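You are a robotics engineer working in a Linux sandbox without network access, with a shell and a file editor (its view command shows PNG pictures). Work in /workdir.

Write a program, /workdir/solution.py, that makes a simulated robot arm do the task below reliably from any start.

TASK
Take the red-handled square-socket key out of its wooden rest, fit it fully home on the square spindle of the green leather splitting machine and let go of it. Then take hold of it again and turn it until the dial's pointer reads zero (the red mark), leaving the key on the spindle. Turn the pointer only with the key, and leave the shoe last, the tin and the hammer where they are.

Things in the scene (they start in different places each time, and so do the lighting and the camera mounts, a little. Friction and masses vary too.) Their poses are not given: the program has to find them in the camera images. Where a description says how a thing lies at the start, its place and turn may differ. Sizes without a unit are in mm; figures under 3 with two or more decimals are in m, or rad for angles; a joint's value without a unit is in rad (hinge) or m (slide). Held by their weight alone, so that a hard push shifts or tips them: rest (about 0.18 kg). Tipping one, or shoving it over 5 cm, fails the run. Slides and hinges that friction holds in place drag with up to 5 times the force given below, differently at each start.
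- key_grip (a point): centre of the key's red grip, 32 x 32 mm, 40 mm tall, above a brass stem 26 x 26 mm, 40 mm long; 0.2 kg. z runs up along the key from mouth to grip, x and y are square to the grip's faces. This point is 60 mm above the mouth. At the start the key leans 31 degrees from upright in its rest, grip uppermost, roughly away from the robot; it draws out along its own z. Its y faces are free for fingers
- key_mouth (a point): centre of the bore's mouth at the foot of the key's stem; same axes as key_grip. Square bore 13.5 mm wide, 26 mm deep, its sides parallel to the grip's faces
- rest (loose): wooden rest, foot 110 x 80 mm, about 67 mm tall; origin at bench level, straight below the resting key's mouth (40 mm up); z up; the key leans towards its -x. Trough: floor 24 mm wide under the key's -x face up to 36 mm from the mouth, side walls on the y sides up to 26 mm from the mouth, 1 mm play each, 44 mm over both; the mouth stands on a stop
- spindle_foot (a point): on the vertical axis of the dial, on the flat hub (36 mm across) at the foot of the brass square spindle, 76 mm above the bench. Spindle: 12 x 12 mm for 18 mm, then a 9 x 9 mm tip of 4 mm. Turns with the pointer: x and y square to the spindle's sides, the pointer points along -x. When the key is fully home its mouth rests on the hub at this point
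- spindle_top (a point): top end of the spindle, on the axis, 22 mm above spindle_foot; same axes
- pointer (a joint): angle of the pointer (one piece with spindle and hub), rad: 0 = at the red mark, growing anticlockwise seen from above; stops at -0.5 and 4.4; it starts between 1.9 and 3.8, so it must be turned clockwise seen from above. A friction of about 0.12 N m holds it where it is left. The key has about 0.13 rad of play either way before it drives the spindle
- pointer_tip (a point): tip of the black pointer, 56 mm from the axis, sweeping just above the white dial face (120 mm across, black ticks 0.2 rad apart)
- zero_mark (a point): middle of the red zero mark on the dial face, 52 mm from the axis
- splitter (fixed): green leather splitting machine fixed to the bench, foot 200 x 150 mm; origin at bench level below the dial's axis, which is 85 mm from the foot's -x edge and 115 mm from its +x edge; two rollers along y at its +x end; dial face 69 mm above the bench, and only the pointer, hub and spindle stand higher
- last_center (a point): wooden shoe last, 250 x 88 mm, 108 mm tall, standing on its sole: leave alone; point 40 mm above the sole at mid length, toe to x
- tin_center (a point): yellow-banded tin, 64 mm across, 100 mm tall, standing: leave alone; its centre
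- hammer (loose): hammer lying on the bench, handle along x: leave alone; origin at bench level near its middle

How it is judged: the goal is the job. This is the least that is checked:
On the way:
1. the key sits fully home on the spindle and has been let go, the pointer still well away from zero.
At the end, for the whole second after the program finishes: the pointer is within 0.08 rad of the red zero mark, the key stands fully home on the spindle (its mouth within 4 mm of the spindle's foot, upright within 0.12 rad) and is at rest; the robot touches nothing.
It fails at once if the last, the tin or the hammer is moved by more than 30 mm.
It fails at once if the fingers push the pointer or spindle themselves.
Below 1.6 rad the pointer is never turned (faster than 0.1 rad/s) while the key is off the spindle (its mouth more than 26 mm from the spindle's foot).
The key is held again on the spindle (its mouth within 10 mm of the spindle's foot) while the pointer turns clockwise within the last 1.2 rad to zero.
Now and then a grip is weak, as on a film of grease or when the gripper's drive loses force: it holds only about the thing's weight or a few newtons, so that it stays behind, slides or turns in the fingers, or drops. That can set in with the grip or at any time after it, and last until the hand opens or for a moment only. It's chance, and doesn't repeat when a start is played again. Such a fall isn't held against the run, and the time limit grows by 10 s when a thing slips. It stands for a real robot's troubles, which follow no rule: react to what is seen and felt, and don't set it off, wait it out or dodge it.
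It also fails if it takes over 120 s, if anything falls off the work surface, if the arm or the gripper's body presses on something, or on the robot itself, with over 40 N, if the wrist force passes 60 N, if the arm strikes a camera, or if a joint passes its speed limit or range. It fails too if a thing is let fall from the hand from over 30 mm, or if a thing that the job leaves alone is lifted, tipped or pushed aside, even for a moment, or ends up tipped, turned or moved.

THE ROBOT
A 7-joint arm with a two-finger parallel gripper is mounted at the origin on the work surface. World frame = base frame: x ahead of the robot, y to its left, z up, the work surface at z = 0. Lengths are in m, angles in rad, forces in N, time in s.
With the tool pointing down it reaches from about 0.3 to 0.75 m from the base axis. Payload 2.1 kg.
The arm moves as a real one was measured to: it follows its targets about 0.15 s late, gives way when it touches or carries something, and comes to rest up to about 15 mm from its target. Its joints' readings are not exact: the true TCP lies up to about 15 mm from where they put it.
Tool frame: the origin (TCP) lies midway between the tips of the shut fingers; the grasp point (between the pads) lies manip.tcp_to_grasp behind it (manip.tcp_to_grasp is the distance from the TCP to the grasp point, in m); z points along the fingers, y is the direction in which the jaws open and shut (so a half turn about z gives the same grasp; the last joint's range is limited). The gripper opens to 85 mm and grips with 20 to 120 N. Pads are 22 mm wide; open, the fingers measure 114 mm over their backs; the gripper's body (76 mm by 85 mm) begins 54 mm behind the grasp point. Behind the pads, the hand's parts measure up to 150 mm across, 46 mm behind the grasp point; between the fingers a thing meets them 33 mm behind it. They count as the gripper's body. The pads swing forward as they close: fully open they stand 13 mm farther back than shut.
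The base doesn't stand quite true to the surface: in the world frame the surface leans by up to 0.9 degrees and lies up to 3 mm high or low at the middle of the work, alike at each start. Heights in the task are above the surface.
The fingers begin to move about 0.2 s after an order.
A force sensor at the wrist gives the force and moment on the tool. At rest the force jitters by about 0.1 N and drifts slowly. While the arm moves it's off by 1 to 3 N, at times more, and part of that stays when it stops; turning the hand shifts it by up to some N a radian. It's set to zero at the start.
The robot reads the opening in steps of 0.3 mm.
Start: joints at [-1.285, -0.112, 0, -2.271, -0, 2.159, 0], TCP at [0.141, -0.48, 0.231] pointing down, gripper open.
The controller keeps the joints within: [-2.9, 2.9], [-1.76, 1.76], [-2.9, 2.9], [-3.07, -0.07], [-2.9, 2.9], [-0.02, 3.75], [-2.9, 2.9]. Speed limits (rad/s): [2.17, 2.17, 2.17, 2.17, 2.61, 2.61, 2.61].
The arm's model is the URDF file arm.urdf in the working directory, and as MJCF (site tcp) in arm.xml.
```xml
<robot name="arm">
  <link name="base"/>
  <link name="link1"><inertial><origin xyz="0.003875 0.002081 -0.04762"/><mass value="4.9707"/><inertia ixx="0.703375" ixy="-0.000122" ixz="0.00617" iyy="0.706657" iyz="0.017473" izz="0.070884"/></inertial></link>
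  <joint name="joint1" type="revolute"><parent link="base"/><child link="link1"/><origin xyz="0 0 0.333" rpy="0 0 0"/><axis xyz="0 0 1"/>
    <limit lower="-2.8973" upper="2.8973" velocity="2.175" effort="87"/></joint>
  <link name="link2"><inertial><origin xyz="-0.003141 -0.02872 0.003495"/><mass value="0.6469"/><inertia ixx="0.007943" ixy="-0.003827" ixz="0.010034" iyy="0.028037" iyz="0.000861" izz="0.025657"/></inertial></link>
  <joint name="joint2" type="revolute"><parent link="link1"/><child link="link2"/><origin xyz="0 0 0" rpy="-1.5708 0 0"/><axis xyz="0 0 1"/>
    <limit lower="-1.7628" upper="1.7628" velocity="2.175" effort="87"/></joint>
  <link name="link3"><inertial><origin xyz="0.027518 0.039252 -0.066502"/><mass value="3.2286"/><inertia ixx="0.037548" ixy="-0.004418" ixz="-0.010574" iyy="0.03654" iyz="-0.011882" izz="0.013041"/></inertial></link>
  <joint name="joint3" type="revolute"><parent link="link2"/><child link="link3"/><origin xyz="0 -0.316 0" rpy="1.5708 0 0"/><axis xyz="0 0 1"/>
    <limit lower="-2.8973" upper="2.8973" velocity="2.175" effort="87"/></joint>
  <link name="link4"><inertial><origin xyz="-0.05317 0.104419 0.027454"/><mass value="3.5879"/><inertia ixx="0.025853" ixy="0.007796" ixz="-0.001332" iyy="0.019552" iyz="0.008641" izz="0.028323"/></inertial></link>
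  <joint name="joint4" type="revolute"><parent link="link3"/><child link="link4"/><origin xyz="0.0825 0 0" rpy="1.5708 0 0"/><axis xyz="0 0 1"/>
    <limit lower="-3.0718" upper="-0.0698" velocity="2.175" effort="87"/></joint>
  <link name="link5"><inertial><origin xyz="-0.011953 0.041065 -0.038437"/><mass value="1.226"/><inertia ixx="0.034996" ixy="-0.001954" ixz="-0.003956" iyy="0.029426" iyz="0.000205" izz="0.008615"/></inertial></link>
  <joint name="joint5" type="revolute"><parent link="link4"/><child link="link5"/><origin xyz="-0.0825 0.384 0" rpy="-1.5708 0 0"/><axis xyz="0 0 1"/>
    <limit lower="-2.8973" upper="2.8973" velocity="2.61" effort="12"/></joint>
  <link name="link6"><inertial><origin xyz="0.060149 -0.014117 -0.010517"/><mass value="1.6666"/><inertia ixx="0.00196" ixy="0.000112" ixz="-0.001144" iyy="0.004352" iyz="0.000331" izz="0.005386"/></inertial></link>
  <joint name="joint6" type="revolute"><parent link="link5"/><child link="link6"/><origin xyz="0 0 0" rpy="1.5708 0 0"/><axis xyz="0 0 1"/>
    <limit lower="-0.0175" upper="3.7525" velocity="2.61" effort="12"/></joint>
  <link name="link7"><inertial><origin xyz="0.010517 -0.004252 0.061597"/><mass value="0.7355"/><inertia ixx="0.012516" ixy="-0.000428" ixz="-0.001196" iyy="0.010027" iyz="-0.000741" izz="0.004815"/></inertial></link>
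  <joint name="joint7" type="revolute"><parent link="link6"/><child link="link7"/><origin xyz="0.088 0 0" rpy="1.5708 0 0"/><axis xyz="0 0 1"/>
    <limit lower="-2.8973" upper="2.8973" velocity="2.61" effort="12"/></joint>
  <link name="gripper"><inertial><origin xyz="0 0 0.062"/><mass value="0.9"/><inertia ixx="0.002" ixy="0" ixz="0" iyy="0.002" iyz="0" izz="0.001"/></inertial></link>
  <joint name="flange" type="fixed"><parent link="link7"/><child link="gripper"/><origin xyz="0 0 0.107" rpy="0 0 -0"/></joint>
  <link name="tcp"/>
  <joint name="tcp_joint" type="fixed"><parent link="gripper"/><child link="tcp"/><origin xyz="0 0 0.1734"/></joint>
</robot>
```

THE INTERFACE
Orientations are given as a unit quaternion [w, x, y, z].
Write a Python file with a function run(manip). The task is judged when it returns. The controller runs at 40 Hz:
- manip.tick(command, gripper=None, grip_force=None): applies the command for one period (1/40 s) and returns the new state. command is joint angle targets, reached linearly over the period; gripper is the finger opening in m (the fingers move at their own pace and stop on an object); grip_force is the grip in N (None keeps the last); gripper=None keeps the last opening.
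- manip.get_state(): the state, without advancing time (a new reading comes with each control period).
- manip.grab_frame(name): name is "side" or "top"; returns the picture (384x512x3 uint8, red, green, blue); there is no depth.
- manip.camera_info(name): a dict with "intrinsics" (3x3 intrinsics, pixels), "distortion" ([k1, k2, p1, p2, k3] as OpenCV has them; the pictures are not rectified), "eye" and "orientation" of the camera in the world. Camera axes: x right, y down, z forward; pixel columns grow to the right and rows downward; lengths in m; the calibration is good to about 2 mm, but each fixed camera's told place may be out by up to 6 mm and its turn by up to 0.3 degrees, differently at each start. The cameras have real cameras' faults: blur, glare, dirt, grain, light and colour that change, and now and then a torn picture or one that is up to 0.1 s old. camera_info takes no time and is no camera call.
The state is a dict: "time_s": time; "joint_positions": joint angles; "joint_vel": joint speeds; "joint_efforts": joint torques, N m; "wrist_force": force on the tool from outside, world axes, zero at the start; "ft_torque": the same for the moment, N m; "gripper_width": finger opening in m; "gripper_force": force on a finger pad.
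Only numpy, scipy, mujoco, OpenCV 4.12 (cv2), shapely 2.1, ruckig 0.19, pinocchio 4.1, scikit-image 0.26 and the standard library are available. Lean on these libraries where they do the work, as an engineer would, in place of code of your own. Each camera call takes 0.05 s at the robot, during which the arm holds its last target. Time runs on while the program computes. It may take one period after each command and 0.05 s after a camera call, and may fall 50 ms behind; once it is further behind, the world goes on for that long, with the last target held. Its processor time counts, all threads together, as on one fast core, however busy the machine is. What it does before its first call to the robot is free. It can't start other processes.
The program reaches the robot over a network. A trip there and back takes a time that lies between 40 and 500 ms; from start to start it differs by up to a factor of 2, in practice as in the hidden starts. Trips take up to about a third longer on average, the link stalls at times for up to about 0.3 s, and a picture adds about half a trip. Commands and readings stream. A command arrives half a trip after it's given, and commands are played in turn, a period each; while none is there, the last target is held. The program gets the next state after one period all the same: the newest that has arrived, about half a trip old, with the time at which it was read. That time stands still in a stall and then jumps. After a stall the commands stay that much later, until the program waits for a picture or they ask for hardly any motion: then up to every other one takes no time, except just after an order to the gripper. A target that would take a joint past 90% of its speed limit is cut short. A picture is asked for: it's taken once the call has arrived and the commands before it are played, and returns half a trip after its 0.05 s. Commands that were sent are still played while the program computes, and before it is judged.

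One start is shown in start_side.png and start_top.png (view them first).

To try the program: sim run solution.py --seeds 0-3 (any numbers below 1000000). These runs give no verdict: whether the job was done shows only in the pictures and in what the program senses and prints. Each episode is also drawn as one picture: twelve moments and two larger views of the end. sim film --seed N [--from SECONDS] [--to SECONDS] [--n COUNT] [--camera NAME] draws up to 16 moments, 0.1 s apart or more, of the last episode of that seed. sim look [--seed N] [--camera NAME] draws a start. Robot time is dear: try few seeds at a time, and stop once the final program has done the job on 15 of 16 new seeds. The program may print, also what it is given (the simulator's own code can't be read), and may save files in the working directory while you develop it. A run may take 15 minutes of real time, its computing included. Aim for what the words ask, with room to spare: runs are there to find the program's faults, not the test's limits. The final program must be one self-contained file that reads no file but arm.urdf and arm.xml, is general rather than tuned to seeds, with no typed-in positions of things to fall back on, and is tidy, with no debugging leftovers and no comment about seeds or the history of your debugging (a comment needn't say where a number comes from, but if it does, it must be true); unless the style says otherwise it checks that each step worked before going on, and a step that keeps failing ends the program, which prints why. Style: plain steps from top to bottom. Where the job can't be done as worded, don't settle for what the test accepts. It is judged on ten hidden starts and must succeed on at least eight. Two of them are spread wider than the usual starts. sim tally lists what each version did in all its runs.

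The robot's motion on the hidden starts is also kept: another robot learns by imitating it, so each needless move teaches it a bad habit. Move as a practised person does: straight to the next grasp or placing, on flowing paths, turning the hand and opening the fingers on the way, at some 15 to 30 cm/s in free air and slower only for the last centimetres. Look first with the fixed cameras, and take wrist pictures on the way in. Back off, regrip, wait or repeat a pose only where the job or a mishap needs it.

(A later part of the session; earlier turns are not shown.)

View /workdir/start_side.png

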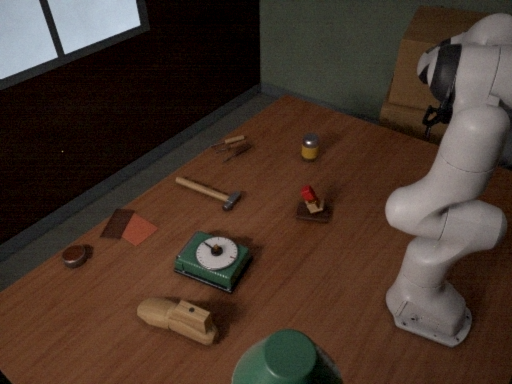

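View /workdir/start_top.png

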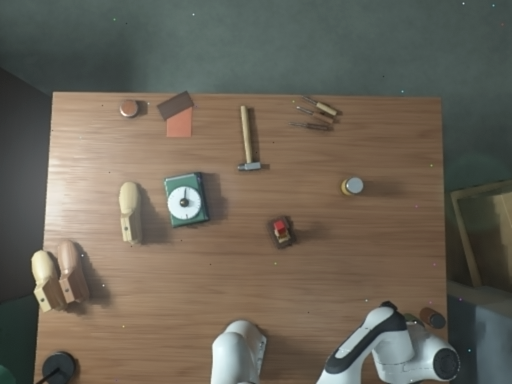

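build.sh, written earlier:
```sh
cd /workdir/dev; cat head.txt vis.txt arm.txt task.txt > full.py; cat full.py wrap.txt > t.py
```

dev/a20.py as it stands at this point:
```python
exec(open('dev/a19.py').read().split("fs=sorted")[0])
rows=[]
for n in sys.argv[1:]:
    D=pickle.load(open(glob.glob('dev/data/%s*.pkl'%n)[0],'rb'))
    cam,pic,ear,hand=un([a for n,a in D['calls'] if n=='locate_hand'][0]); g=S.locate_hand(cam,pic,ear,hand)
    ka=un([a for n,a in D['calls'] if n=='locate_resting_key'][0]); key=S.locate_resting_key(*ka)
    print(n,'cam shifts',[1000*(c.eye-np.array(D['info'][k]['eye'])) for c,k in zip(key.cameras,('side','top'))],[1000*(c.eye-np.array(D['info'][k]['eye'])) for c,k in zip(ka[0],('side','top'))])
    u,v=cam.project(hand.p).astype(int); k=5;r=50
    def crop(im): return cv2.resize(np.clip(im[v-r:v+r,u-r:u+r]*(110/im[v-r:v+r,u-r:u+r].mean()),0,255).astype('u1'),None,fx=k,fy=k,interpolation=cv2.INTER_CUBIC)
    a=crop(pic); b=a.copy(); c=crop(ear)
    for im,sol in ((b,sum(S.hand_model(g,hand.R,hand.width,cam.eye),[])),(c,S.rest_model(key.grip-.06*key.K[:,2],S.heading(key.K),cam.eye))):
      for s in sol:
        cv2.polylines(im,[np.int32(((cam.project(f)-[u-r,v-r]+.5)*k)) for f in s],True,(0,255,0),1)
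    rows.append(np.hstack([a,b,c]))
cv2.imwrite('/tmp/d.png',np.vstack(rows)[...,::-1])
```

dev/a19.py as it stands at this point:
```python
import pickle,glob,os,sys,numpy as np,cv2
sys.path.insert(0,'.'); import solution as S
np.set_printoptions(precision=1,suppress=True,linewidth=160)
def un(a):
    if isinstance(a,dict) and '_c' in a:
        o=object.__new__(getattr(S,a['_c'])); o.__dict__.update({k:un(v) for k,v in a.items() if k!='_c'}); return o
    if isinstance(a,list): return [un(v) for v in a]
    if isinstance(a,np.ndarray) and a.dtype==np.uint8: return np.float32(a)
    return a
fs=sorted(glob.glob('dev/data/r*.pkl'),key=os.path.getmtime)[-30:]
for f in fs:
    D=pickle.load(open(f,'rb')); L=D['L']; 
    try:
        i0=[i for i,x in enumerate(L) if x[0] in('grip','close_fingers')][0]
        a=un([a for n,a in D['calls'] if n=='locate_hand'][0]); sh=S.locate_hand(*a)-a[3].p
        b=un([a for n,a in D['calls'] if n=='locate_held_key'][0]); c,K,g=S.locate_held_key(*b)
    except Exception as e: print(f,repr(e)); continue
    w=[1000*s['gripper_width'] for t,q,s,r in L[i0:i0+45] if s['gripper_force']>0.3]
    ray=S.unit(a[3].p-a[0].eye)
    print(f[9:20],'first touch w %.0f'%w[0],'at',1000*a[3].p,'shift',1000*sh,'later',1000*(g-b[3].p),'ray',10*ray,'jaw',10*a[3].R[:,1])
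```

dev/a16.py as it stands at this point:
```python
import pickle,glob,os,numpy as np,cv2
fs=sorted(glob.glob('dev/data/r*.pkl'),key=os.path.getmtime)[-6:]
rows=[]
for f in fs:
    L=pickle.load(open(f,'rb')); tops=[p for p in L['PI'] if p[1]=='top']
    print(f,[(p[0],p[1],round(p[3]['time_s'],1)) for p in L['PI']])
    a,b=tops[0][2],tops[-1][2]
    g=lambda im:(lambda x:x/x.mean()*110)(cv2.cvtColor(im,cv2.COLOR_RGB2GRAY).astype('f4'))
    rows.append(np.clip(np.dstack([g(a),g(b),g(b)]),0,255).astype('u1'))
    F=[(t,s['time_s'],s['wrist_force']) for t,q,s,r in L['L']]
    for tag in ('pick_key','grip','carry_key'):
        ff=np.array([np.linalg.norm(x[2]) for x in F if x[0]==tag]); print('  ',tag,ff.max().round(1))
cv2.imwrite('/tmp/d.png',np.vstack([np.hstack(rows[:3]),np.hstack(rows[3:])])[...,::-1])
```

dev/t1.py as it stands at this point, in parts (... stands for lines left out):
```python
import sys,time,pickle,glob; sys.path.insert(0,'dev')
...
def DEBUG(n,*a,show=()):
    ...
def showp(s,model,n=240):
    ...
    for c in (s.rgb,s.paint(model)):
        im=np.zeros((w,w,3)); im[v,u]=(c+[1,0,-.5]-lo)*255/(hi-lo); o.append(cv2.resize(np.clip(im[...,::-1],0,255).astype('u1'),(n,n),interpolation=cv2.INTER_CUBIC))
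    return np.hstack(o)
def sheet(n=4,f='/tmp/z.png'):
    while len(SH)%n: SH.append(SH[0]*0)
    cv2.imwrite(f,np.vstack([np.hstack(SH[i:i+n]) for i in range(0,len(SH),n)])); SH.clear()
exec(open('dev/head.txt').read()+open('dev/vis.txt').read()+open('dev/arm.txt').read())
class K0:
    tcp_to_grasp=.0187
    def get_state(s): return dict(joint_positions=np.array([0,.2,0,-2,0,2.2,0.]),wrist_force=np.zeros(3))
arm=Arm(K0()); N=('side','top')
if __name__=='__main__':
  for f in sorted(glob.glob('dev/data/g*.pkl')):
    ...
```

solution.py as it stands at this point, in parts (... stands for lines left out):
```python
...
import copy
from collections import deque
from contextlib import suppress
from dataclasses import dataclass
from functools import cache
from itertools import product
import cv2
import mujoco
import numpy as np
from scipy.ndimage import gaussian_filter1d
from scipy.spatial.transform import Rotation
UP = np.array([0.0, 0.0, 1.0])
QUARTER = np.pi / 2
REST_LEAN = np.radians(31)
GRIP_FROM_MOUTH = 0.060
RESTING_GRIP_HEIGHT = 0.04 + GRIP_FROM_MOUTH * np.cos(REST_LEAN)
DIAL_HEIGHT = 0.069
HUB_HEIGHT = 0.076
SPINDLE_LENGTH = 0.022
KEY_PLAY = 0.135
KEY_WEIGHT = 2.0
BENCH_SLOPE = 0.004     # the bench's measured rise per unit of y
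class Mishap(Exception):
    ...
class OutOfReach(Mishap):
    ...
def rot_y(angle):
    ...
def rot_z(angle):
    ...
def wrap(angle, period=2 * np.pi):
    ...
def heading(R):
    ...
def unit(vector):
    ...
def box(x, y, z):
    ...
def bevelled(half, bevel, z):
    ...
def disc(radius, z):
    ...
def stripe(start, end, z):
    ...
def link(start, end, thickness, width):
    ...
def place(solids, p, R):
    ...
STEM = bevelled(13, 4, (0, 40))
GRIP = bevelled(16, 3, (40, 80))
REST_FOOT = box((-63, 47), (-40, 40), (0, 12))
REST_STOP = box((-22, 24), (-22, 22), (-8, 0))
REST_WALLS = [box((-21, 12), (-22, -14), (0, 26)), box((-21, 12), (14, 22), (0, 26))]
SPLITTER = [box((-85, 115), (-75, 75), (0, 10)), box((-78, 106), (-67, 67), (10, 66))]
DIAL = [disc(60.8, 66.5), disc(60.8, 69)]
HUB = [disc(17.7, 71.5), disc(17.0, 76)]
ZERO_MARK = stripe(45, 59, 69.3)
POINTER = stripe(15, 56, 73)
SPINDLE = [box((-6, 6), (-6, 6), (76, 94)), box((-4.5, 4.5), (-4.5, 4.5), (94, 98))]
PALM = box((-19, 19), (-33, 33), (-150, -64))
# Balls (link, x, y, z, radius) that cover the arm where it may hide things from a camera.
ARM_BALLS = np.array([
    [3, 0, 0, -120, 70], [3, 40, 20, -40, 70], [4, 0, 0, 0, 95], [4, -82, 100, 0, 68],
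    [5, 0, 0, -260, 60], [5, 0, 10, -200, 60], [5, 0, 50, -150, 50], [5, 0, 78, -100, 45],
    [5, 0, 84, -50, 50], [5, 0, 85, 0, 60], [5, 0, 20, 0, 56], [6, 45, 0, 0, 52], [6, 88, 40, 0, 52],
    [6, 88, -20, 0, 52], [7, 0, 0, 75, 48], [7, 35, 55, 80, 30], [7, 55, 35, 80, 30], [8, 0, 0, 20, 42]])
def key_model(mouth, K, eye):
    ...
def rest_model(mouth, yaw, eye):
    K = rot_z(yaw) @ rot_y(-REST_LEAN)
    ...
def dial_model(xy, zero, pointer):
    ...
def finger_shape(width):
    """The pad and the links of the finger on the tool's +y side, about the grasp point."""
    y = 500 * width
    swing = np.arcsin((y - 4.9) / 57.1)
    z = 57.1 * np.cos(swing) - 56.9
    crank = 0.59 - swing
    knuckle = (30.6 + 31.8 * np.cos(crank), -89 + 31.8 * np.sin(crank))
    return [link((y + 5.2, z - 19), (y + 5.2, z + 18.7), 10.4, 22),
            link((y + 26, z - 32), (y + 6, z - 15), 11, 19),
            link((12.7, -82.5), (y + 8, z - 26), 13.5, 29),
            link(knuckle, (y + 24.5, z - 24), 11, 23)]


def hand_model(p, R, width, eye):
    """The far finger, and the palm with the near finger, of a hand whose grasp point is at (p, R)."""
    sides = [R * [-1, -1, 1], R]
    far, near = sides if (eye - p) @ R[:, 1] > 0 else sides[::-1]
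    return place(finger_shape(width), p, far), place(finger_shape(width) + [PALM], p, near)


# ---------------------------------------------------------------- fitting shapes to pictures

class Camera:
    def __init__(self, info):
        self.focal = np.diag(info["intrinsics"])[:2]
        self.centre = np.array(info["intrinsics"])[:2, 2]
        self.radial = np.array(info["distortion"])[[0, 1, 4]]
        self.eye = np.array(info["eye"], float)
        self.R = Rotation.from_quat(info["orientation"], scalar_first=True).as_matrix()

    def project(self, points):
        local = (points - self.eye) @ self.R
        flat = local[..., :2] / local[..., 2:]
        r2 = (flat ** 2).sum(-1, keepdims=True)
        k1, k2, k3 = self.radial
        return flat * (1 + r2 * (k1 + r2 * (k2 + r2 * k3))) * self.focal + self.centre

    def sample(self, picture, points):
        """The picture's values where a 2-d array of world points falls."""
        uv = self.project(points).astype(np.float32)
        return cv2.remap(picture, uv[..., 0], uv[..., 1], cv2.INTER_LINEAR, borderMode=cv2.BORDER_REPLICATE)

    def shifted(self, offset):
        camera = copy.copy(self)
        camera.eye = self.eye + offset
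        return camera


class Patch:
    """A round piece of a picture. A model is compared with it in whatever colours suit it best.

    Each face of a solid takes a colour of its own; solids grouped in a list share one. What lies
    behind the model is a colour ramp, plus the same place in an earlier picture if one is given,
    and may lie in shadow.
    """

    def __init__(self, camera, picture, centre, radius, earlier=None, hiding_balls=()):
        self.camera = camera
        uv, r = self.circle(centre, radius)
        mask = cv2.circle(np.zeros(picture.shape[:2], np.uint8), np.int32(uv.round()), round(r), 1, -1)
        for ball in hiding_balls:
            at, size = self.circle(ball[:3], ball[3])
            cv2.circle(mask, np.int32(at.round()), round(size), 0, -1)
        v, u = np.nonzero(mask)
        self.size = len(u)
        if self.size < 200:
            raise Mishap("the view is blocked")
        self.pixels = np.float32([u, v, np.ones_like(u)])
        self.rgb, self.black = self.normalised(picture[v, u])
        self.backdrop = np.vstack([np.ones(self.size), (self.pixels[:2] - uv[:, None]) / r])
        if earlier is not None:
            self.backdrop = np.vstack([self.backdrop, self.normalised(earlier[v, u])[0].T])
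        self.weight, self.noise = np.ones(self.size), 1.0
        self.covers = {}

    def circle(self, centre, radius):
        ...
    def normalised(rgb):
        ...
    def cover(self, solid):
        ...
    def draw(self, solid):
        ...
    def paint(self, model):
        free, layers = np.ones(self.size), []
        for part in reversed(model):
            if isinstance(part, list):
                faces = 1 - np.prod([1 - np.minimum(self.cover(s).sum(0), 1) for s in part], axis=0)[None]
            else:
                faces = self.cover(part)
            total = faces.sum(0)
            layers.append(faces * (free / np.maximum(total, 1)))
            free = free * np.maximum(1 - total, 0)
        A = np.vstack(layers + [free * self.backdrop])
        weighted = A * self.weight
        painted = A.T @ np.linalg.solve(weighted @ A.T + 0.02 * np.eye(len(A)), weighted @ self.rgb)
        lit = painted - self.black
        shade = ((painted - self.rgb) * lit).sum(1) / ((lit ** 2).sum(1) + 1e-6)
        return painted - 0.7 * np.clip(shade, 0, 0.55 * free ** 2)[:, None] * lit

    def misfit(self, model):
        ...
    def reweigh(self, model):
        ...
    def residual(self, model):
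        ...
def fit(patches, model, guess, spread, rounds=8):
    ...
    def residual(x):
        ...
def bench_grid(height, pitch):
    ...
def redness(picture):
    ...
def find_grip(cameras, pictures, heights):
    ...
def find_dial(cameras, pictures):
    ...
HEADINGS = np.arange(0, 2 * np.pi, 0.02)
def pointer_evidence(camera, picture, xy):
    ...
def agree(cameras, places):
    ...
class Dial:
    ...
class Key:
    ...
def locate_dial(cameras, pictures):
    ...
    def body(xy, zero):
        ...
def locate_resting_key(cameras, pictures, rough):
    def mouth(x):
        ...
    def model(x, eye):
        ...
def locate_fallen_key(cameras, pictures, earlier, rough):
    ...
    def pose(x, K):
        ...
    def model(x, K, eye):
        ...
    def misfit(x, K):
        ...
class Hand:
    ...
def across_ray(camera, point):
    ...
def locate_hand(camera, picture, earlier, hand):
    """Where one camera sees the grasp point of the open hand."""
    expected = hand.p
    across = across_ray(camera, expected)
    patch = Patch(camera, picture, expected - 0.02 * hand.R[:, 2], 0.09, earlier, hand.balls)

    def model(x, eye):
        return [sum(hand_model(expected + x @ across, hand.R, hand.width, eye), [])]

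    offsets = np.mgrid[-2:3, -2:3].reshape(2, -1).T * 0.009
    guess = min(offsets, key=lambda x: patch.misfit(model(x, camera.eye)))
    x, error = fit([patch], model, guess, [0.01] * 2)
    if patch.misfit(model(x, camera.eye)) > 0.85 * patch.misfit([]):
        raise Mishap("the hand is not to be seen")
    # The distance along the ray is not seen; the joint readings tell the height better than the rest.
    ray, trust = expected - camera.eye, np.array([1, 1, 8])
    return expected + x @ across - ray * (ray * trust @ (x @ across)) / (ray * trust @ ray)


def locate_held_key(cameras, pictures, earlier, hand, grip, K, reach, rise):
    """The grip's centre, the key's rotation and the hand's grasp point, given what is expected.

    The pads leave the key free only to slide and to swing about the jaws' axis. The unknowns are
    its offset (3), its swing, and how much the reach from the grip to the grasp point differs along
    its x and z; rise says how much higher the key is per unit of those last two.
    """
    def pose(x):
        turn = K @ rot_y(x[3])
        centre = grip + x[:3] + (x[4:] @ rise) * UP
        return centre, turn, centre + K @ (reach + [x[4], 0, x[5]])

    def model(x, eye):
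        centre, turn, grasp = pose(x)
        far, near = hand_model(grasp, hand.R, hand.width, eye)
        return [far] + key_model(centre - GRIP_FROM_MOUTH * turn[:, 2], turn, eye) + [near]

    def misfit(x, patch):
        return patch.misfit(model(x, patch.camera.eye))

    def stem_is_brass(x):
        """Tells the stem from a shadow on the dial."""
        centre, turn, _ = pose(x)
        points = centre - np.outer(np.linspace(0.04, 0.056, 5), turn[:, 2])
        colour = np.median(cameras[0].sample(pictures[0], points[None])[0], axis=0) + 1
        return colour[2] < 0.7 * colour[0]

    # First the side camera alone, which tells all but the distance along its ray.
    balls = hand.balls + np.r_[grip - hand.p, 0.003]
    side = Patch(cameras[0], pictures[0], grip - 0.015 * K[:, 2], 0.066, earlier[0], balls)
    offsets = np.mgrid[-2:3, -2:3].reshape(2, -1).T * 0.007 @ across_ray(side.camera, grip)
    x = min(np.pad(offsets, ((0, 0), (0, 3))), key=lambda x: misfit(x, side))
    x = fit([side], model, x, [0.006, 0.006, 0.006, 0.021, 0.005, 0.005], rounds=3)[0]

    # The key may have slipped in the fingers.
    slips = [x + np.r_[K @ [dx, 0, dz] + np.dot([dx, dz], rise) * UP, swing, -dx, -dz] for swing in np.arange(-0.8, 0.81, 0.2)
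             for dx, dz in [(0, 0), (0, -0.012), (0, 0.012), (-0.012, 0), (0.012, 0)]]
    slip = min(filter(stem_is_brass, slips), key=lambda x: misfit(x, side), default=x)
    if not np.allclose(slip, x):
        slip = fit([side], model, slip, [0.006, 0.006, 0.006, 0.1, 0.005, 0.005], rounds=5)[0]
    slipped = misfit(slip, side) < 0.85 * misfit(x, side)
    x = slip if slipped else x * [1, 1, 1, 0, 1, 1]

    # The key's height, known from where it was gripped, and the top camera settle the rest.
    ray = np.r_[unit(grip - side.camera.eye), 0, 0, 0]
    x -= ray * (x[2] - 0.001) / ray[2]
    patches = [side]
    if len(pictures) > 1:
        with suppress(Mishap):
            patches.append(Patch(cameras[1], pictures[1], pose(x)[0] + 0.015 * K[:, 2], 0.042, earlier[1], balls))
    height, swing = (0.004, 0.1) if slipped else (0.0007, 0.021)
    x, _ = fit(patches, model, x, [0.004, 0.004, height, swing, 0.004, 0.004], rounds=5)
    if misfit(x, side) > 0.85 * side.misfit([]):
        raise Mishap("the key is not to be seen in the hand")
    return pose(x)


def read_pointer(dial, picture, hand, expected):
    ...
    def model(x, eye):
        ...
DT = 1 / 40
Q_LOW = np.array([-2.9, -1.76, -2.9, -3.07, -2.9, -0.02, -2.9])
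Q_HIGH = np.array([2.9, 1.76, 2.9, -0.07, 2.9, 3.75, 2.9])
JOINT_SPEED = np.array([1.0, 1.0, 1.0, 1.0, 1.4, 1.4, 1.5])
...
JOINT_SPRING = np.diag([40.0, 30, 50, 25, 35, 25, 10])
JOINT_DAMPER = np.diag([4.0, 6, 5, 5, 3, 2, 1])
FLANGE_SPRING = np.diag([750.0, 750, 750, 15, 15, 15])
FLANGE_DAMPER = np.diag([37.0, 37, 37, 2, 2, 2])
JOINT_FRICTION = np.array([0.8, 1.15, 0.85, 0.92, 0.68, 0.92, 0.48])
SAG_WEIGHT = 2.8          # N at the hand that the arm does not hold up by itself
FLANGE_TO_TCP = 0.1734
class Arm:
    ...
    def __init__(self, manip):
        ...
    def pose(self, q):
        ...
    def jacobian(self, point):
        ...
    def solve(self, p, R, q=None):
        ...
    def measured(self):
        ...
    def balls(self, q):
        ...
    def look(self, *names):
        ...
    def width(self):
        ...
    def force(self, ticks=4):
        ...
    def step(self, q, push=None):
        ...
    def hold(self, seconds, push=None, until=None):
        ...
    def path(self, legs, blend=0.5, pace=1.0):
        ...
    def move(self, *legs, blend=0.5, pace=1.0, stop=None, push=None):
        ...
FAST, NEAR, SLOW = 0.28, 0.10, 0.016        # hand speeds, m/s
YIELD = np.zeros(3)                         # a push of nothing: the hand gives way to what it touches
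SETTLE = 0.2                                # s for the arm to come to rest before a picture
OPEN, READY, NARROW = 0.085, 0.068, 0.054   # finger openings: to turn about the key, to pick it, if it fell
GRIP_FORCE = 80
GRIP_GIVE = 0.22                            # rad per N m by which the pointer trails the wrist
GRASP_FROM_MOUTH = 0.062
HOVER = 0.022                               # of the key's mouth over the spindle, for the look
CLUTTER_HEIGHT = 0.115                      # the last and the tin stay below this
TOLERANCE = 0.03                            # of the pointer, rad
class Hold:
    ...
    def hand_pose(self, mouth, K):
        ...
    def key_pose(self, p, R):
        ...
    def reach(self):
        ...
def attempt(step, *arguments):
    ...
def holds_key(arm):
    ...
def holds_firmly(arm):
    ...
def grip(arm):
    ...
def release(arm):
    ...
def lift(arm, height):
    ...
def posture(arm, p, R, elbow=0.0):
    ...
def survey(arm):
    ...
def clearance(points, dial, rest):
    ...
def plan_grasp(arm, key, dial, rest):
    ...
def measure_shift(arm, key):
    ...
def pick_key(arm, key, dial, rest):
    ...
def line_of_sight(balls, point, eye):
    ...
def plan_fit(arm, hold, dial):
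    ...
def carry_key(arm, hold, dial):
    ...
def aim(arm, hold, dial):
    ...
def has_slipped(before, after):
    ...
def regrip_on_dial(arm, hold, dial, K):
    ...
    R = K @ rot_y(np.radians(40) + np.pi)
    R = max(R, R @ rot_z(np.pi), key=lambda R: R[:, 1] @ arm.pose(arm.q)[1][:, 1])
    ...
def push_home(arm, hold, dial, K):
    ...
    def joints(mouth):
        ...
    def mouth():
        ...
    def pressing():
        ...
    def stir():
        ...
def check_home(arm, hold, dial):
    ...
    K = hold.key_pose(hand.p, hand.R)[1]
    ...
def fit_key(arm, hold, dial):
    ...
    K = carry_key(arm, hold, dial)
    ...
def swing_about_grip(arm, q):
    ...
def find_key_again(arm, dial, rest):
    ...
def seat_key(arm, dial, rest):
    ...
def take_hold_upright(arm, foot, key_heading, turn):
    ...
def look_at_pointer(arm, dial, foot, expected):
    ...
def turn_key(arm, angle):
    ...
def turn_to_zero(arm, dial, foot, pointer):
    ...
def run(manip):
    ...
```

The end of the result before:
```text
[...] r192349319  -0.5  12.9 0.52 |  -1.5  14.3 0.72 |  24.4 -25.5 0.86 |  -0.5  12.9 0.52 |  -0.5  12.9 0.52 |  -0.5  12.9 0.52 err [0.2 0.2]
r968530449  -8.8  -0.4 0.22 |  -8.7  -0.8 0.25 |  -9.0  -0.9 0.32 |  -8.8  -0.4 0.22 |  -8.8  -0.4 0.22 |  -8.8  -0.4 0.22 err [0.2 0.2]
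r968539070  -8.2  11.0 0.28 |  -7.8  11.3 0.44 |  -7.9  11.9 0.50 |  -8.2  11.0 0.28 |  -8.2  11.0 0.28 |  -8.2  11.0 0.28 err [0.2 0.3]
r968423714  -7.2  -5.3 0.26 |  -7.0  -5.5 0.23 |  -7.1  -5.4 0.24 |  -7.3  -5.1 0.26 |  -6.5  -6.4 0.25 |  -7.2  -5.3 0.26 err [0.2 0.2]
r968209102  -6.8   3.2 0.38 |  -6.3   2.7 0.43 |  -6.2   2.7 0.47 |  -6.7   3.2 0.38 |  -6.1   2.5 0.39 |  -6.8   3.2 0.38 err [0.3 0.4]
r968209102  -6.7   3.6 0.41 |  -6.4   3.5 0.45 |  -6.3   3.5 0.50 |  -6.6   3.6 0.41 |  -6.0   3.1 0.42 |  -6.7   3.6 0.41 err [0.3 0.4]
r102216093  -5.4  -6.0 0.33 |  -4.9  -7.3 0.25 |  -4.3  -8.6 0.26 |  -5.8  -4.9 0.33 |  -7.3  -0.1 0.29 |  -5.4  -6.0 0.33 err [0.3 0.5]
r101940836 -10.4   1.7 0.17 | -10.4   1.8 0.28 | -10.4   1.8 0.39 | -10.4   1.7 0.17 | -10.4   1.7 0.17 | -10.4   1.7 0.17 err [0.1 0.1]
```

```bash
cd /workdir && cat > dev/a22.py <<'E'
exec(open('dev/a19.py').read().split("fs=sorted")[0])
from solution import *
rows=[]
for n,dy in [('r967951367',5),('r984012940',9),('r192349319',0),('r102216093',10),('r968423714',3)]:
    D=pickle.load(open(glob.glob('dev/data/%s*.pkl'%n)[0],'rb'))
    cam,pic,ear,hand=un([a for n,a in D['calls'] if n=='locate_hand'][0]); g=locate_hand(cam,pic,ear,hand)
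    P=Patch(cam,pic,hand.p-.02*hand.R[:,2],.09,ear,hand.balls)
    ray=unit((cam.eye-g)*[1,1,0])
    m=lambda d:[sum(hand_model(g+d*ray/1000,hand.R,hand.width,cam.eye),[])]
    print(n,hand.width,[round(1000*P.misfit(m(d))) for d in range(-12,22,3)])
    u,v=cam.project(hand.p).astype(int); v-=8; k=6;r=26
    def img(c):
        im=np.zeros((384,512,3),'f4'); im[P.pixels[1].astype(int),P.pixels[0].astype(int)]=c-P.black; im=(np.clip(im/(P.rgb-P.black).max(),0,1)**.7*255).astype('u1')
        return cv2.resize(im[v-r-8:v+r,u-r+2:u+r-2],None,fx=k,fy=k,interpolation=cv2.INTER_CUBIC)
    rows.append(np.vstack([img(P.rgb),img(P.paint(m(0))),img(P.paint(m(dy)))]))
cv2.imwrite('/tmp/d.png',np.hstack(rows)[...,::-1])
E
OMP_NUM_THREADS=1 python dev/a22.py
```

View /tmp/d.png

```text
r967951367 0.085 [30, 27, 26, 25, 26, 28, 31, 36, 42, 48, 54, 61]
r984012940 0.085 [37, 34, 31, 29, 27, 27, 26, 26, 27, 30, 35, 40]
r192349319 0.085 [38, 37, 35, 35, 34, 35, 37, 39, 43, 46, 50, 54]
r102216093 0.068072 [44, 41, 39, 38, 37, 37, 38, 39, 41, 43, 47, 51]
r968423714 0.068072 [46, 39, 34, 30, 28, 30, 35, 41, 48, 56, 64, 73]
```

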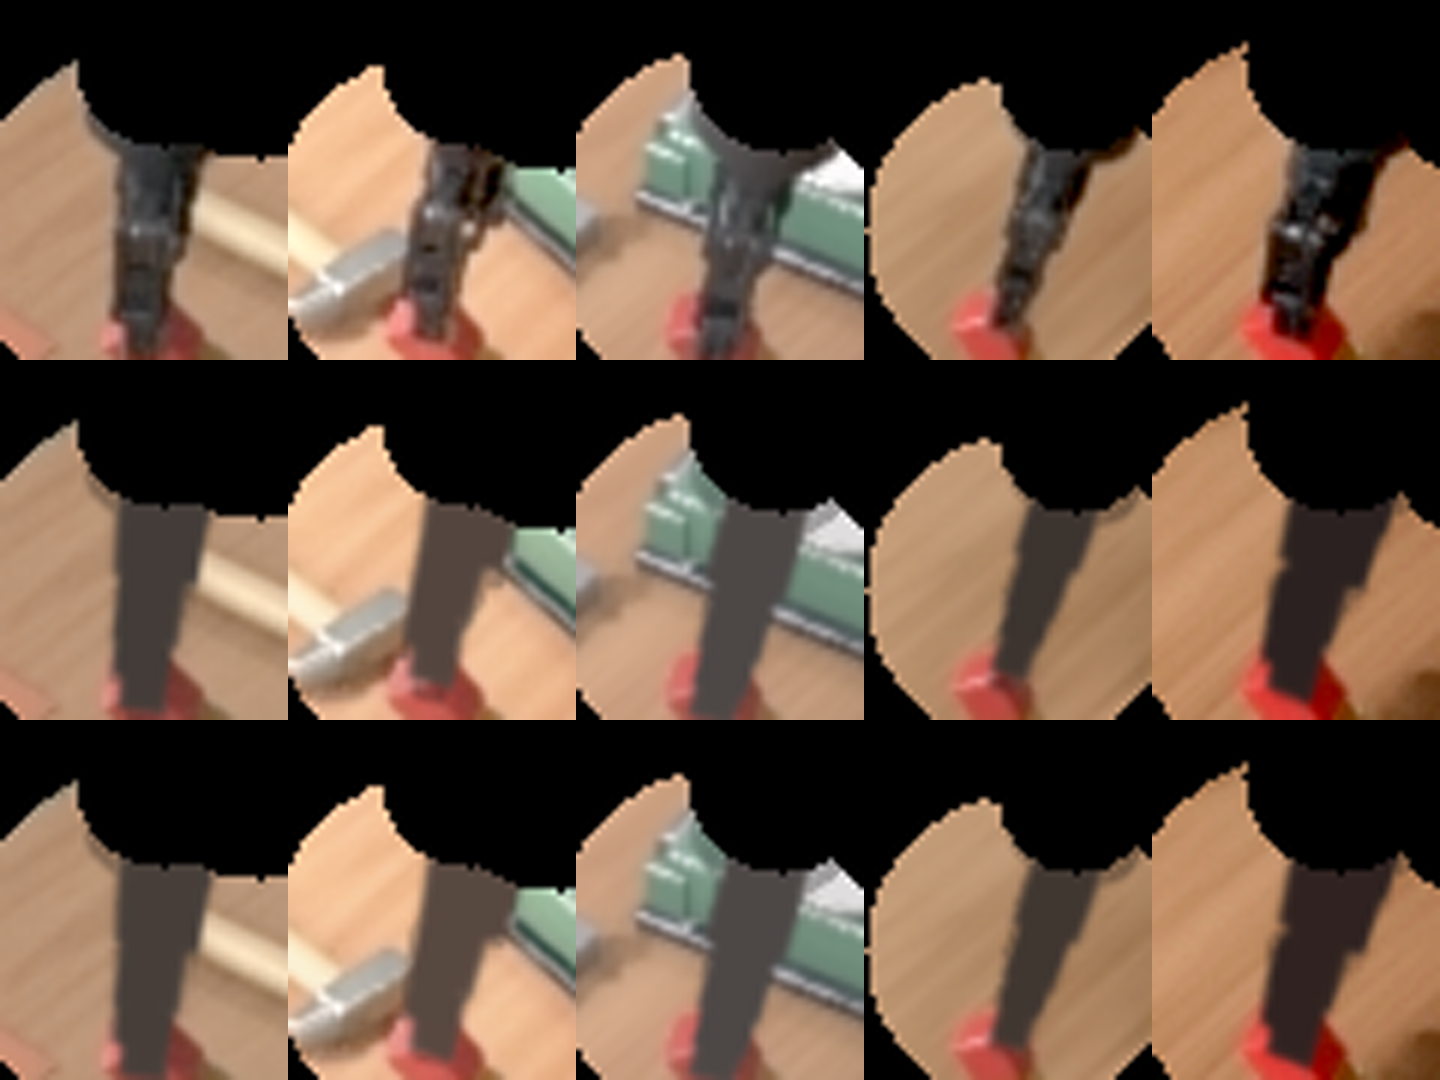

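```bash
cd /workdir && cat > dev/a23.py <<'E'
exec(open('dev/a19.py').read().split("fs=sorted")[0])
import types
src=open('solution.py').read()
old="faces = 1 - np.prod([1 - np.minimum(self.cover(s).sum(0), 1) for s in part], axis=0)[None]"
def mod(s):
    m=types.ModuleType('m'); sys.modules['m']=m; exec(s,m.__dict__); return m
mx=src.replace(old,"faces = np.max([np.minimum(self.cover(s).sum(0), 1) for s in part], axis=0)[None]")
p3=src.replace(old,"faces = np.minimum(np.linalg.norm([self.cover(s).sum(0) for s in part], 4, axis=0), 1)[None]")
V=[mod(src),mod(mx),mod(p3),mod(mx.replace('0.55 * free','0.0 * free'))]
for f in sorted(glob.glob('dev/data/r*.pkl'),key=os.path.getmtime)[-20:]:
    D=pickle.load(open(f,'rb')); L=D['L']
    for a in [un(a) for n,a in D['calls'] if n=='locate_hand'][:1]:
        if len(a)!=4: continue
        o=[]
        for m in V:
            g=m.locate_hand(*a); cam,pic,ear,hand=a; P=m.Patch(cam,pic,hand.p-.02*hand.R[:,2],.09,ear,hand.balls)
            o.append('%5.1f %5.1f %.3f'%(*(1000*(g-hand.p))[:2],P.misfit([sum(m.hand_model(g,hand.R,hand.width,cam.eye),[])])/P.misfit([])))
        print(f[9:19],' | '.join(o),' edge %.2f'%abs(hand.R[:2,1]@S.unit((hand.p-cam.eye)[:2])))
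E
OMP_NUM_THREADS=1 python dev/a23.py; cat dev/a12.py
```

```text
r934253165  -8.9   7.3 0.325 |  -9.0   7.5 0.330 |  -9.0   7.6 0.326 |  -9.0   8.4 0.284  edge 0.91
r934229817  -6.7   4.2 0.231 |  -6.8   4.5 0.240 |  -6.9   4.5 0.232 |  -7.1   5.1 0.193  edge 0.45
r934220522 -11.0   9.1 0.363 | -11.1   9.6 0.372 | -11.1   9.5 0.366 | -11.1   9.6 0.316  edge 0.04
r934162388  -7.7  -1.4 0.253 |  -8.1  -0.7 0.264 |  -7.9  -0.8 0.255 |  -8.0  -0.6 0.186  edge 0.60
r940673225  -5.8   3.6 0.167 |  -5.8   3.8 0.178 |  -5.8   3.8 0.175 |  -5.8   3.8 0.172  edge 0.31
r939920099  -7.9   1.9 0.259 |  -8.2   2.1 0.257 |  -8.1   2.0 0.256 |  -8.5   2.5 0.203  edge 0.67
r967951367  -6.1   0.9 0.178 |  -7.1   2.7 0.177 |  -7.1   2.4 0.175 |  -8.4   4.1 0.158  edge 0.96
r977658850  -8.9   8.3 0.246 |  -9.3   9.4 0.241 |  -9.2   9.3 0.239 |  -9.3   9.7 0.183  edge 0.82
r984012940  -3.8 -12.4 0.236 | -10.6  -4.4 0.223 | -10.5  -4.6 0.225 | -10.6  -4.0 0.187  edge 0.94
r991532069  -6.0   5.2 0.462 |  -6.5   6.5 0.459 |  -6.6   6.6 0.458 |  -6.8   7.1 0.420  edge 1.00
r97944466.  -7.9  -1.3 0.245 |  -8.2  -0.7 0.256 |  -8.1  -0.6 0.247 |  -8.1  -0.6 0.181  edge 0.61
r97920291.  -5.1   2.7 0.157 |  -5.6   3.1 0.166 |  -5.7   3.1 0.163 |  -5.7   3.2 0.157  edge 0.31
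r96479202.  -9.1  -3.8 0.271 |  -9.3  -3.6 0.276 |  -9.3  -3.6 0.270 |  -9.4  -3.2 0.228  edge 0.14
r192349319  -6.8   5.9 0.332 |  -7.2   6.8 0.327 |  -7.4   6.9 0.329 |  -8.0   7.8 0.274  edge 0.99
r968530449  -8.8  -0.4 0.191 |  -8.9  -0.4 0.195 |  -8.8  -0.5 0.193 |  -9.4   0.2 0.182  edge 0.88
r968539070  -8.2  11.0 0.259 |  -8.5  11.2 0.264 |  -8.6  11.5 0.257 |  -8.6  11.4 0.227  edge 0.64
r968423714  -7.2  -5.3 0.178 |  -7.3  -5.3 0.181 |  -7.1  -5.3 0.179 |  -7.1  -5.5 0.156  edge 0.93
r968209102  -6.8   3.2 0.316 |  -7.4   3.9 0.316 |  -7.4   3.9 0.312 |  -7.6   4.4 0.290  edge 0.90
r102216093  -5.4  -6.0 0.231 |  -5.1  -6.5 0.233 |  -5.5  -5.5 0.231 |  -5.4  -5.9 0.225  edge 0.99
r101940836 -10.4   1.7 0.160 | -10.7   1.9 0.165 | -10.6   1.9 0.163 | -10.7   2.0 0.167  edge 0.56
from a9 import *
np.set_printoptions(suppress=True,precision=2,linewidth=200)
t1.ZS[:]=(.00005,.021,0,5,.004); A=[];B=[]
for name,dial,C,mouth,R,Hn in CASES:
    g,K2,gr=locate_held_key(*C[0][:7],np.array([.515,-.143])); e=(g-.06*K2[:,2]-mouth)*1e3; dp=dial.foot-Hn[0][3].p
    A.append([1,dp[0],dp[1]]); B.append(e); print(name,dp[:2],dial.foot[:2],e)
A=np.array(A);B=np.array(B); x=np.linalg.lstsq(A,B,rcond=None)[0]; print(x.T,np.std(B,0),np.std(B-A@x,0))
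t1.ZS[:]=(.0007,.021,.001,6,.004); B=[]
for name,dial,C,mouth,R,Hn in CASES:
    g,K2,gr=locate_held_key(*C[0][:7],np.array([.515,-.143])); B.append((g-.06*K2[:,2]-mouth)*1e3)
B=np.array(B); x=np.linalg.lstsq(A,B,rcond=None)[0]; print(x.T,np.std(B,0),np.std(B-A@x,0))
```

```bash
cd /workdir && cat dev/a9.py; nproc; cat > dev/a24.py <<'E'
exec(open('dev/a19.py').read().split("fs=sorted")[0])
import types
from scipy.optimize import minimize
from multiprocessing import Pool
src=open('solution.py').read()
old="faces = 1 - np.prod([1 - np.minimum(self.cover(s).sum(0), 1) for s in part], axis=0)[None]"
m=types.ModuleType('m'); sys.modules['m']=m
exec(src.replace(old,"faces = np.max([np.minimum(self.cover(s).sum(0), 1) for s in part], axis=0)[None]").replace('0.55 * free','0.0 * free'),m.__dict__)
C=[]
for f in sorted(glob.glob('dev/data/r*.pkl'),key=os.path.getmtime)[-20:]:
    D=pickle.load(open(f,'rb'))
    for a in [un(a) for n,a in D['calls'] if n=='locate_hand'][:1]:
        if len(a)==4 and f[9:19] not in('r97944466.','r97920291.'): C.append((f[9:19],a))
P0=np.array([22,19,29,23,10.4,11,13.5,11,19,33,-64,30,-105,18.7,5.2])
def shape(width,P):
    y = 500 * width; swing = np.arcsin((y - 4.9) / 57.1); z = 57.1 * np.cos(swing) - 56.9; crank = 0.59 - swing
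    knuckle = (30.6 + 31.8 * np.cos(crank), -89 + 31.8 * np.sin(crank)); link=m.link
    f=[link((y + P[14], z - 19), (y + P[14], z + P[13]), P[4], P[0]),link((y + 26, z - 32), (y + 6, z - 15), P[5], P[1]),link((12.7, -82.5), (y + 8, z - 26), P[6], P[2]),link(knuckle, (y + 24.5, z - 24), P[7], P[3])]
    return f+[s*[-1,-1,1] for s in f]+[m.box((-P[8],P[8]),(-P[9],P[9]),(-150,P[10])),m.bevelled(P[11],P[11]*.586,(-150,P[12]))]
def one(arg):
    i,P=arg; cam,pic,ear,hand=C[i][1]; sh=shape(hand.width,P); ac=m.across_ray(cam,hand.p)
    patch=m.Patch(cam,pic,hand.p-.02*hand.R[:,2],.09,ear,hand.balls); model=lambda x,eye:[m.place(sh,hand.p+x@ac,hand.R)]
    offsets = np.mgrid[-2:3, -2:3].reshape(2, -1).T * 0.009
    x,_=m.fit([patch],model,min(offsets,key=lambda x:patch.misfit(model(x,0))),[.01]*2)
    r=minimize(lambda y:patch.misfit(model(y/1000,0)),x*1000,method='Nelder-Mead',options=dict(xatol=.1,fatol=1e-5,initial_simplex=x*1000+[[0,0],[1,0],[0,1]]))
    ray, trust = hand.p - cam.eye, np.array([1, 1, 8]); s=x@ac; s=s-ray*(ray*trust@s)/(ray*trust@ray)
    return np.log(r.fun),1000*s[0],1000*s[1]
if __name__=='__main__':
  with Pool(os.cpu_count()) as pool:
    ev=lambda P:np.array(pool.map(one,[(i,P) for i in range(len(C))]))
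    P=P0.astype(float); r0=ev(P); best=r0[:,0].mean(); print(best)
    for st in (3,1.5,1.5):
        for k in range(13):
            for sg in (1,-1):
                moved=False
                while True:
                    Q=P.copy(); Q[k]+=sg*st; v=ev(Q)[:,0].mean()
                    if v<best-1e-3: P,best,moved=Q,v,True
                    else: break
                if moved: break
        print(best,P,flush=True)
    r=ev(P)
    for c,a,b in zip(C,r0,r): print(c[0],a[1:],b[1:])
E
OMP_NUM_THREADS=1 timeout 3000 python dev/a24.py
```

```text
from off import *
from multiprocessing import Pool
LOG=[]
t1.DEBUG=lambda n,*a,show=():LOG.append((n,a))
CASES=[]
for d in runs(1):
    C=[a for n,a in d['calls'] if n=='locate_held_key']; Hn=[a for n,a in d['calls'] if n=='locate_hand']; D=[a for n,a in d['calls'] if n=='locate_dial']
    if len(C)<2 or any(l[0]=='find_key_again' for l in d['L']) or np.linalg.norm(C[1][4]-C[0][4])<.02: continue
    dial=locate_dial(*D[-1]); cams,pics,earlier,hand,grip,K,reach=C[0][:7]; h2=C[-1][3]
    mT=hand.R.T@K@(-reach-[0,0,.06]); mouth=dial.foot+(hand.p+hand.R@mT)-(h2.p+h2.R@mT)
    CASES.append((d['name'],dial,C,mouth,[a for n,a in d['calls'] if n=='read_pointer'],Hn))
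def one(a):
    i,(shade,bs,bg,top,zs)=a; t1.ZS[:]=zs; t1.STEM=bevelled(13,bs,(0,40)); t1.GRIP=bevelled(16,bg,(40,80)); name,dial,C,mouth,R,Hn=CASES[i]; LOG.clear()
    c=list(C[0][:7]); c[1]=c[1][:1+top]
    try: g,K2,gr=locate_held_key(*c,np.array([.515,-.143]))
    except Mishap: c[1]=c[1][:1]; g,K2,gr=locate_held_key(*c,np.array([.515,-.143]))
    g3,K3,gr3=locate_held_key(*C[1][:7],np.zeros(2)); miss=across_ray(dial.cameras[0],dial.foot)@(g3-.06*K3[:,2]-dial.foot)
    h=read_pointer(*R[0])[1] if R else np.nan
    return np.r_[(g-.06*K2[:,2]-mouth)*1e3,miss*1e3,[a[1] for n,a in LOG if n=='slip?'][-2:],h*1e3,((gr-g)@K2*1e3)[[0,2]],((gr3-g3)@K3*1e3)[[0,2]],[a[1][0]/a[2] for n,a in LOG if n=='held']]
if __name__=='__main__':
  np.set_printoptions(suppress=True,precision=2,linewidth=200)
  with Pool(4) as P:
    for par in eval(sys.argv[1]):
        o=np.array(P.map(one,[(i,par) for i in range(len(CASES))])); print(par,np.mean(o[:,:3],0),np.std(o[:,:3],0),np.sort(np.hypot(o[:,0],o[:,1])).round(1))
4
-3.020557597398057
-3.089665938508974 [  19.    19.    29.    26.    10.4   11.    19.5   11.    16.    36.   -61.    33.  -105.    18.7    5.2]
-3.1079328645151616 [  19.    19.    26.    24.5   10.4   11.    21.    12.5   16.    36.   -61.    34.5 -106.5   18.7    5.2]
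-3.1102923165465572 [  19.    19.    26.    24.5   11.9   11.    22.5   12.5   16.    36.   -61.    34.5 -106.5   18.7    5.2]
r934253165 [-9.1  8.5] [-9.5  7.9]
r934229817 [-7.1  5.1] [-7.4  4.7]
r934220522 [-11.1   9.6] [-10.8   8.8]
r934162388 [-8.  -0.6] [-8.8 -0.6]
r940673225 [-5.8  3.8] [-6.8  3.5]
r939920099 [-8.5  2.5] [-9.2  1.8]
r967951367 [-9.   4.7] [-9.3  4.4]
r977658850 [-9.3  9.7] [-9.9  9.5]
r984012940 [-10.6  -4. ] [-9.4 -4.3]
r991532069 [-7.2  7.9] [-6.3  6.5]
r96479202. [-9.4 -3.2] [-9.3 -3. ]
r192349319 [-8.5  8.5] [-7.3  7.1]
r968530449 [-9.4  0.2] [-9.9 -0.9]
r968539070 [-8.6 11.4] [-8.6 11.2]
r968423714 [-7.2 -5.2] [-8.5 -5.2]
r968209102 [-7.6  4.4] [-7.9  3.8]
r102216093 [-10.    8.4] [-8.9  5.2]
r101940836 [-10.7   2. ] [-11.1   1.3]
```

```bash
cd /workdir && cp solution.py dev/solution_v15.py && python - <<'E'
s=open('dev/vis.txt').read()
def rep(a,b):
    global s
    assert s.count(a)==1,a; s=s.replace(a,b)
rep("faces = 1 - np.prod([1 - np.minimum(self.cover(s).sum(0), 1) for s in part], axis=0)[None]","faces = np.max([np.minimum(self.cover(s).sum(0), 1) for s in part], axis=0)[None]")
rep("PALM = box((-19, 19), (-33, 33), (-150, -64))","PALM = [box((-16, 16), (-36, 36), (-150, -61)), bevelled(34.5, 20, (-150, -106))]")
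rep("finger_shape(width) + [PALM]","finger_shape(width) + PALM")
rep("z + 18.7), 10.4, 22)","z + 18.7), 11, 20)")
rep("z - 26), 13.5, 29)","z - 26), 22, 26)")
rep("z - 24), 11, 23)","z - 24), 12.5, 24.5)")
rep("earlier=None, hiding_balls=()):\n        self.camera = camera\n","earlier=None, hiding_balls=(), shadow=0.55):\n        self.camera, self.shadow = camera, shadow\n")
rep("0.55 * free ** 2","self.shadow * free ** 2")
rep("0.09, earlier, hand.balls)","0.09, earlier, hand.balls, shadow=0.0)")
rep("and may lie in shadow.","and may be darkened by the share called shadow.")
rep("""    slips = [x + np.r_[K @ [dx, 0, dz] + np.dot([dx, dz], rise) * UP, swing, -dx, -dz] for swing in np.arange(-0.8, 0.81, 0.2)
""","""    slips = [x + np.r_[K @ [dx, 0, dz] + np.dot([dx, dz], rise) * UP, swing, -dx, -dz]
             for swing in np.arange(-0.8, 0.81, 0.2)
""")
open('dev/vis.txt','w').write(s)
E
sh dev/build.sh; cat > dev/a25.py <<'E'
exec(open('dev/a19.py').read().split("fs=sorted")[0])
import types,time
from multiprocessing import Pool
def mod(s):
    m=types.ModuleType('m'); sys.modules['m']=m; exec(s,m.__dict__); return m
V=[mod(open('dev/solution_v15.py').read()),mod(open('solution.py').read())]
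def one(f):
    D=pickle.load(open(f,'rb')); G=lambda k:[un(a) for n,a in D.get('calls',[]) if n==k]
    C=G('locate_held_key')
    if len(C)!=2 or len(C[0])<7 or len(G('locate_hand'))!=1 or np.linalg.norm(C[1][4]-C[0][4])<.02 or not hasattr(C[0][3],'balls'): return
    dial=S.locate_dial(*G('locate_dial')[-1]); cams,pics,earlier,hand,grip,K,reach=C[0][:7]; h2=C[-1][3]
    mT=hand.R.T@K@(-reach-[0,0,.06]); mouth=dial.foot+(hand.p+hand.R@mT)-(h2.p+h2.R@mT); o=[]
    for m in V:
        t=time.process_time(); g,K2,gr=m.locate_held_key(*C[0][:7],np.array([.515,-.143])); t=time.process_time()-t
        g3,K3,gr3=m.locate_held_key(*C[1][:7],np.zeros(2)); miss=S.across_ray(dial.cameras[0],dial.foot)@(g3-.06*K3[:,2]-dial.foot)
        try:
            a=G('read_pointer')[-1]; r=m.read_pointer(*a); r=[100*(r[0]-a[0].zero),1e3*r[1]]
        except Exception: r=[np.nan]*2
        o.append(np.r_[(g-.06*K2[:,2]-mouth)*1e3,np.linalg.norm(miss)*1e3,r,t*10,(gr3-g3)@K3*1e3])
    return f,o
if __name__=='__main__':
  with Pool(4) as P: R=[r for r in P.map(one,sorted(glob.glob('dev/data/r*.pkl'),key=os.path.getmtime)[-40:]) if r]
  for f,o in R: print(f[9:19],*o)
  A=np.array([o for f,o in R]); print(np.nanmean(A,0),np.nanstd(A,0),np.sort(np.hypot(A[...,0],A[...,1]),0).T,sep='\n')
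E
OMP_NUM_THREADS=1 python dev/a25.py;  OMP_NUM_THREADS=1 python dev/a19.py | grep touch | cut -c1-105
```

```text
r840730762 [-0.1 -3.3  0.   1.9  nan  nan  4.7  5.3  0.   5.1] [-0.1 -3.4 -0.   2.1  nan  nan  4.5  4.8  0.   5.6]
r840731008 [ 2.5 -3.  -1.2  0.5  nan  nan  4.3  9.4  0.   5.9] [ 1.4 -2.1 -0.3  0.5  nan  nan  6.9  8.8  0.   6.2]
r852425514 [ 0.9  0.   0.5  1.9  nan  nan  5.2 11.8 -0.  -0.3] [ 1.1 -0.1  0.4  1.7  nan  nan  5.9 14.4 -0.  -1.9]
r852425754 [ 2.3 -2.3  0.5  1.8  nan  nan  4.6  5.2  0.   2.3] [ 1.7 -1.7  1.   1.8  nan  nan  4.9  6.6  0.   1. ]
r852427348 [ 0.6 -1.1 -0.4  0.8  nan  nan  5.2  6.   0.   4.4] [ 0.9 -1.3 -0.7  0.9  nan  nan  5.   5.4  0.   5.3]
r852438286 [ 0.4 -1.1  1.3  0.4  nan  nan  4.4  6.4 -0.   2.9] [ 0.4 -0.8  1.2  0.5  nan  nan  4.4  4.9 -0.   1.4]
r897212169 [ 0.6 -0.5  0.4  1.   nan  nan  5.2  2.1  0.   8.6] [ 0.8 -0.5  0.2  1.1  nan  nan  5.2  0.5  0.   8.7]
r897300813 [ 0.5 -1.8 -0.   1.5  nan  nan  3.7  6.9  0.  -1.5] [ 0.5 -1.7  0.   1.4  nan  nan  4.9  5.9  0.  -0.4]
r897298774 [-0.3  0.5  0.3  1.7  nan  nan  4.3  6.5 -0.   4. ] [-0.2  0.6  0.1  1.9  nan  nan  3.4  5.3 -0.   4.9]
r934253165 [-0.   0.2  1.4  2.   nan  nan  4.7  5.3 -0.  -0.5] [ 0.1  0.1  1.3  2.   nan  nan  4.   7.6  0.  -2.1]
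r934229817 [ 0.2  1.9  2.8  3.7  nan  nan  4.4  1.3  0.  -3. ] [ 2.3 -0.4 -1.5  3.6  nan  nan  4.6  5.3 -0.  -8.2]
r934220522 [ 1.8  0.3 -1.6  1.4  nan  nan  4.6  3.9 -0.   0.4] [ 1.8  0.6 -1.5  1.3  nan  nan  5.   3.6 -0.   0.1]
r934162388 [ 0.   0.   0.9  1.   nan  nan  4.8  3.1 -0.   5.5] [ 0.3 -0.2  0.5  0.8  nan  nan  5.1  2.6 -0.   6.4]
r940673225 [ 2.7 -1.6 -0.8  2.4  nan  nan  4.7  3.2  0.   1.3] [ 2.7 -1.7 -0.8  2.5  nan  nan  5.4  2.7 -0.   0.8]
r977658850 [0.8 0.1 0.9 2.1 nan nan 4.7 7.8 0.  0.2] [0.6 0.4 1.3 2.  nan nan 4.2 7.5 0.  1. ]
r968530449 [ 1.3  0.   1.6  2.8 -0.3  1.4  4.5  3.7 -0.   1.9] [ 1.2  0.1  1.5  3.  -0.3  1.4  5.3  2.7  0.   2.4]
r968539070 [ 3.9 -3.3 -0.2  2.3  1.9  0.8  3.9 11.5  0.  -8.7] [ 3.4 -2.7  0.4  3.7  1.9  0.8  4.3  5.6 -0.   8.4]
r968423714 [ 2.2 -2.2  0.6  2.2 -1.   1.   5.2  3.3 -0.   3.3] [ 2.2 -2.1  0.6  2.2 -1.   1.   4.8  2.3 -0.   3.6]
r102216093 [-2.1  2.9  2.5  0.3  1.   1.2  3.4 10.3 -0.  -1.8] [-1.6  2.3  1.6  0.2  1.   1.2  4.1 10.4  0.  -0.8]
r101940836 [ 1.6 -2.3 -0.1  2.4 -0.1  0.6  4.6  0.6  0.   0.8] [ 1.2 -1.5 -0.3  2.4 -0.1  0.6  4.2 -0.2  0.   1.5]
[[ 1.  -0.8  0.5  1.7  0.3  1.   4.6  5.7  0.   1.5]
 [ 1.  -0.8  0.3  1.8  0.3  1.   4.8  5.3  0.   2.2]]
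[[1.3 1.6 1.1 0.8 1.  0.3 0.5 3.1 0.  3.7]
 [1.1 1.3 0.9 0.9 1.  0.3 0.7 3.3 0.  4. ]]
[[0.  0.2 0.6 0.8 0.8 0.9 1.1 1.3 1.3 1.8 1.9 1.9 2.8 3.1 3.1 3.3 3.3 3.6 3.9 5.1]
 [0.1 0.3 0.6 0.7 0.9 0.9 1.1 1.2 1.6 1.8 1.9 1.9 2.4 2.4 2.6 2.9 3.1 3.1 3.4 4.3]]
r9342531650 first touch w 34 at [606.8 -82.6 146.1] shift [-9.5  8.1 -2. ] later [-6.7  3.9  2.9] ray [ 4
r9342298173 first touch w 33 at [ 436.4 -159.   146.2] shift [-7.4  4.8 -1.2] later [-8.1  4.1  8. ] ray 
r9342205228 first touch w 31 at [598.9 110.6 146.2] shift [-10.8   8.9  -1.9] later [-6.8 13.4  2.5] ray 
r9341623885 first touch w 32 at [ 508.4 -290.4  146.2] shift [-8.8 -0.5 -0.6] later [-12.1  -4.4   2.5] r
r9406732250 first touch w 36 at [589.1 254.3 146.2] shift [-6.8  3.5 -0.9] later [0.4 6.3 1.1] ray [ 5.4 
r9399200999 first touch w 32 at [466.6 285.8 146.3] shift [-9.2  2.  -0.9] later [1.7 3.1 1.5] ray [ 4.7 
r9679513676 first touch w 42 at [674.1 239.  146.6] shift [-9.3  4.5 -1.4] later [-7.7  8.9  1.9] ray [ 5
r9776588500 first touch w 40 at [ 624.3 -263.1  146.7] shift [-10.    9.7  -2.4] later [-9.4  1.7  0.2] r
r9840129401 first touch w 52 at [574.8  70.7 146.2] shift [-9.4 -4.  -0.4] later [-7.8  0.8  5. ] ray [ 4
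r96479202.p first touch w 34 at [453.7 240.7 146.1] shift [-9.3 -2.9 -0.5] later [-2.3  3.1  5.1] ray [ 4
r192349319. first touch w 33 at [478.2 143.3 146.2] shift [-7.6  7.5 -1.3] later [-0.9 12.3  1.3] ray [ 4
r968530449. first touch w 32 at [555.2 179.1 146.3] shift [-9.9 -0.7 -0.8] later [-9.2  5.6  4.6] ray [ 5
r968539070. first touch w 31 at [ 627.1 -210.4  146.6] shift [-8.6 11.3 -2.5] later [-5.   1.3  2.6] ray 
r968423714. first touch w 31 at [451.3 146.8 146.1] shift [-8.4 -5.  -0.2] later [-2.5  0.   1.9] ray [ 4
r968209102. first touch w 36 at [624.7 -59.  146.2] shift [-7.9  3.9 -1.3] later [-3.5  0.8  0.8] ray [ 5
r1022160939 first touch w 60 at [ 488.9 -271.3  146.2] shift [-8.8  4.7 -1.4] later [-11.1  -2.6  -1.3] r
r1019408369 first touch w 31 at [527.9 262.4 146.1] shift [-11.1   1.4  -1.1] later [-6.4  7.   0.3] ray
```

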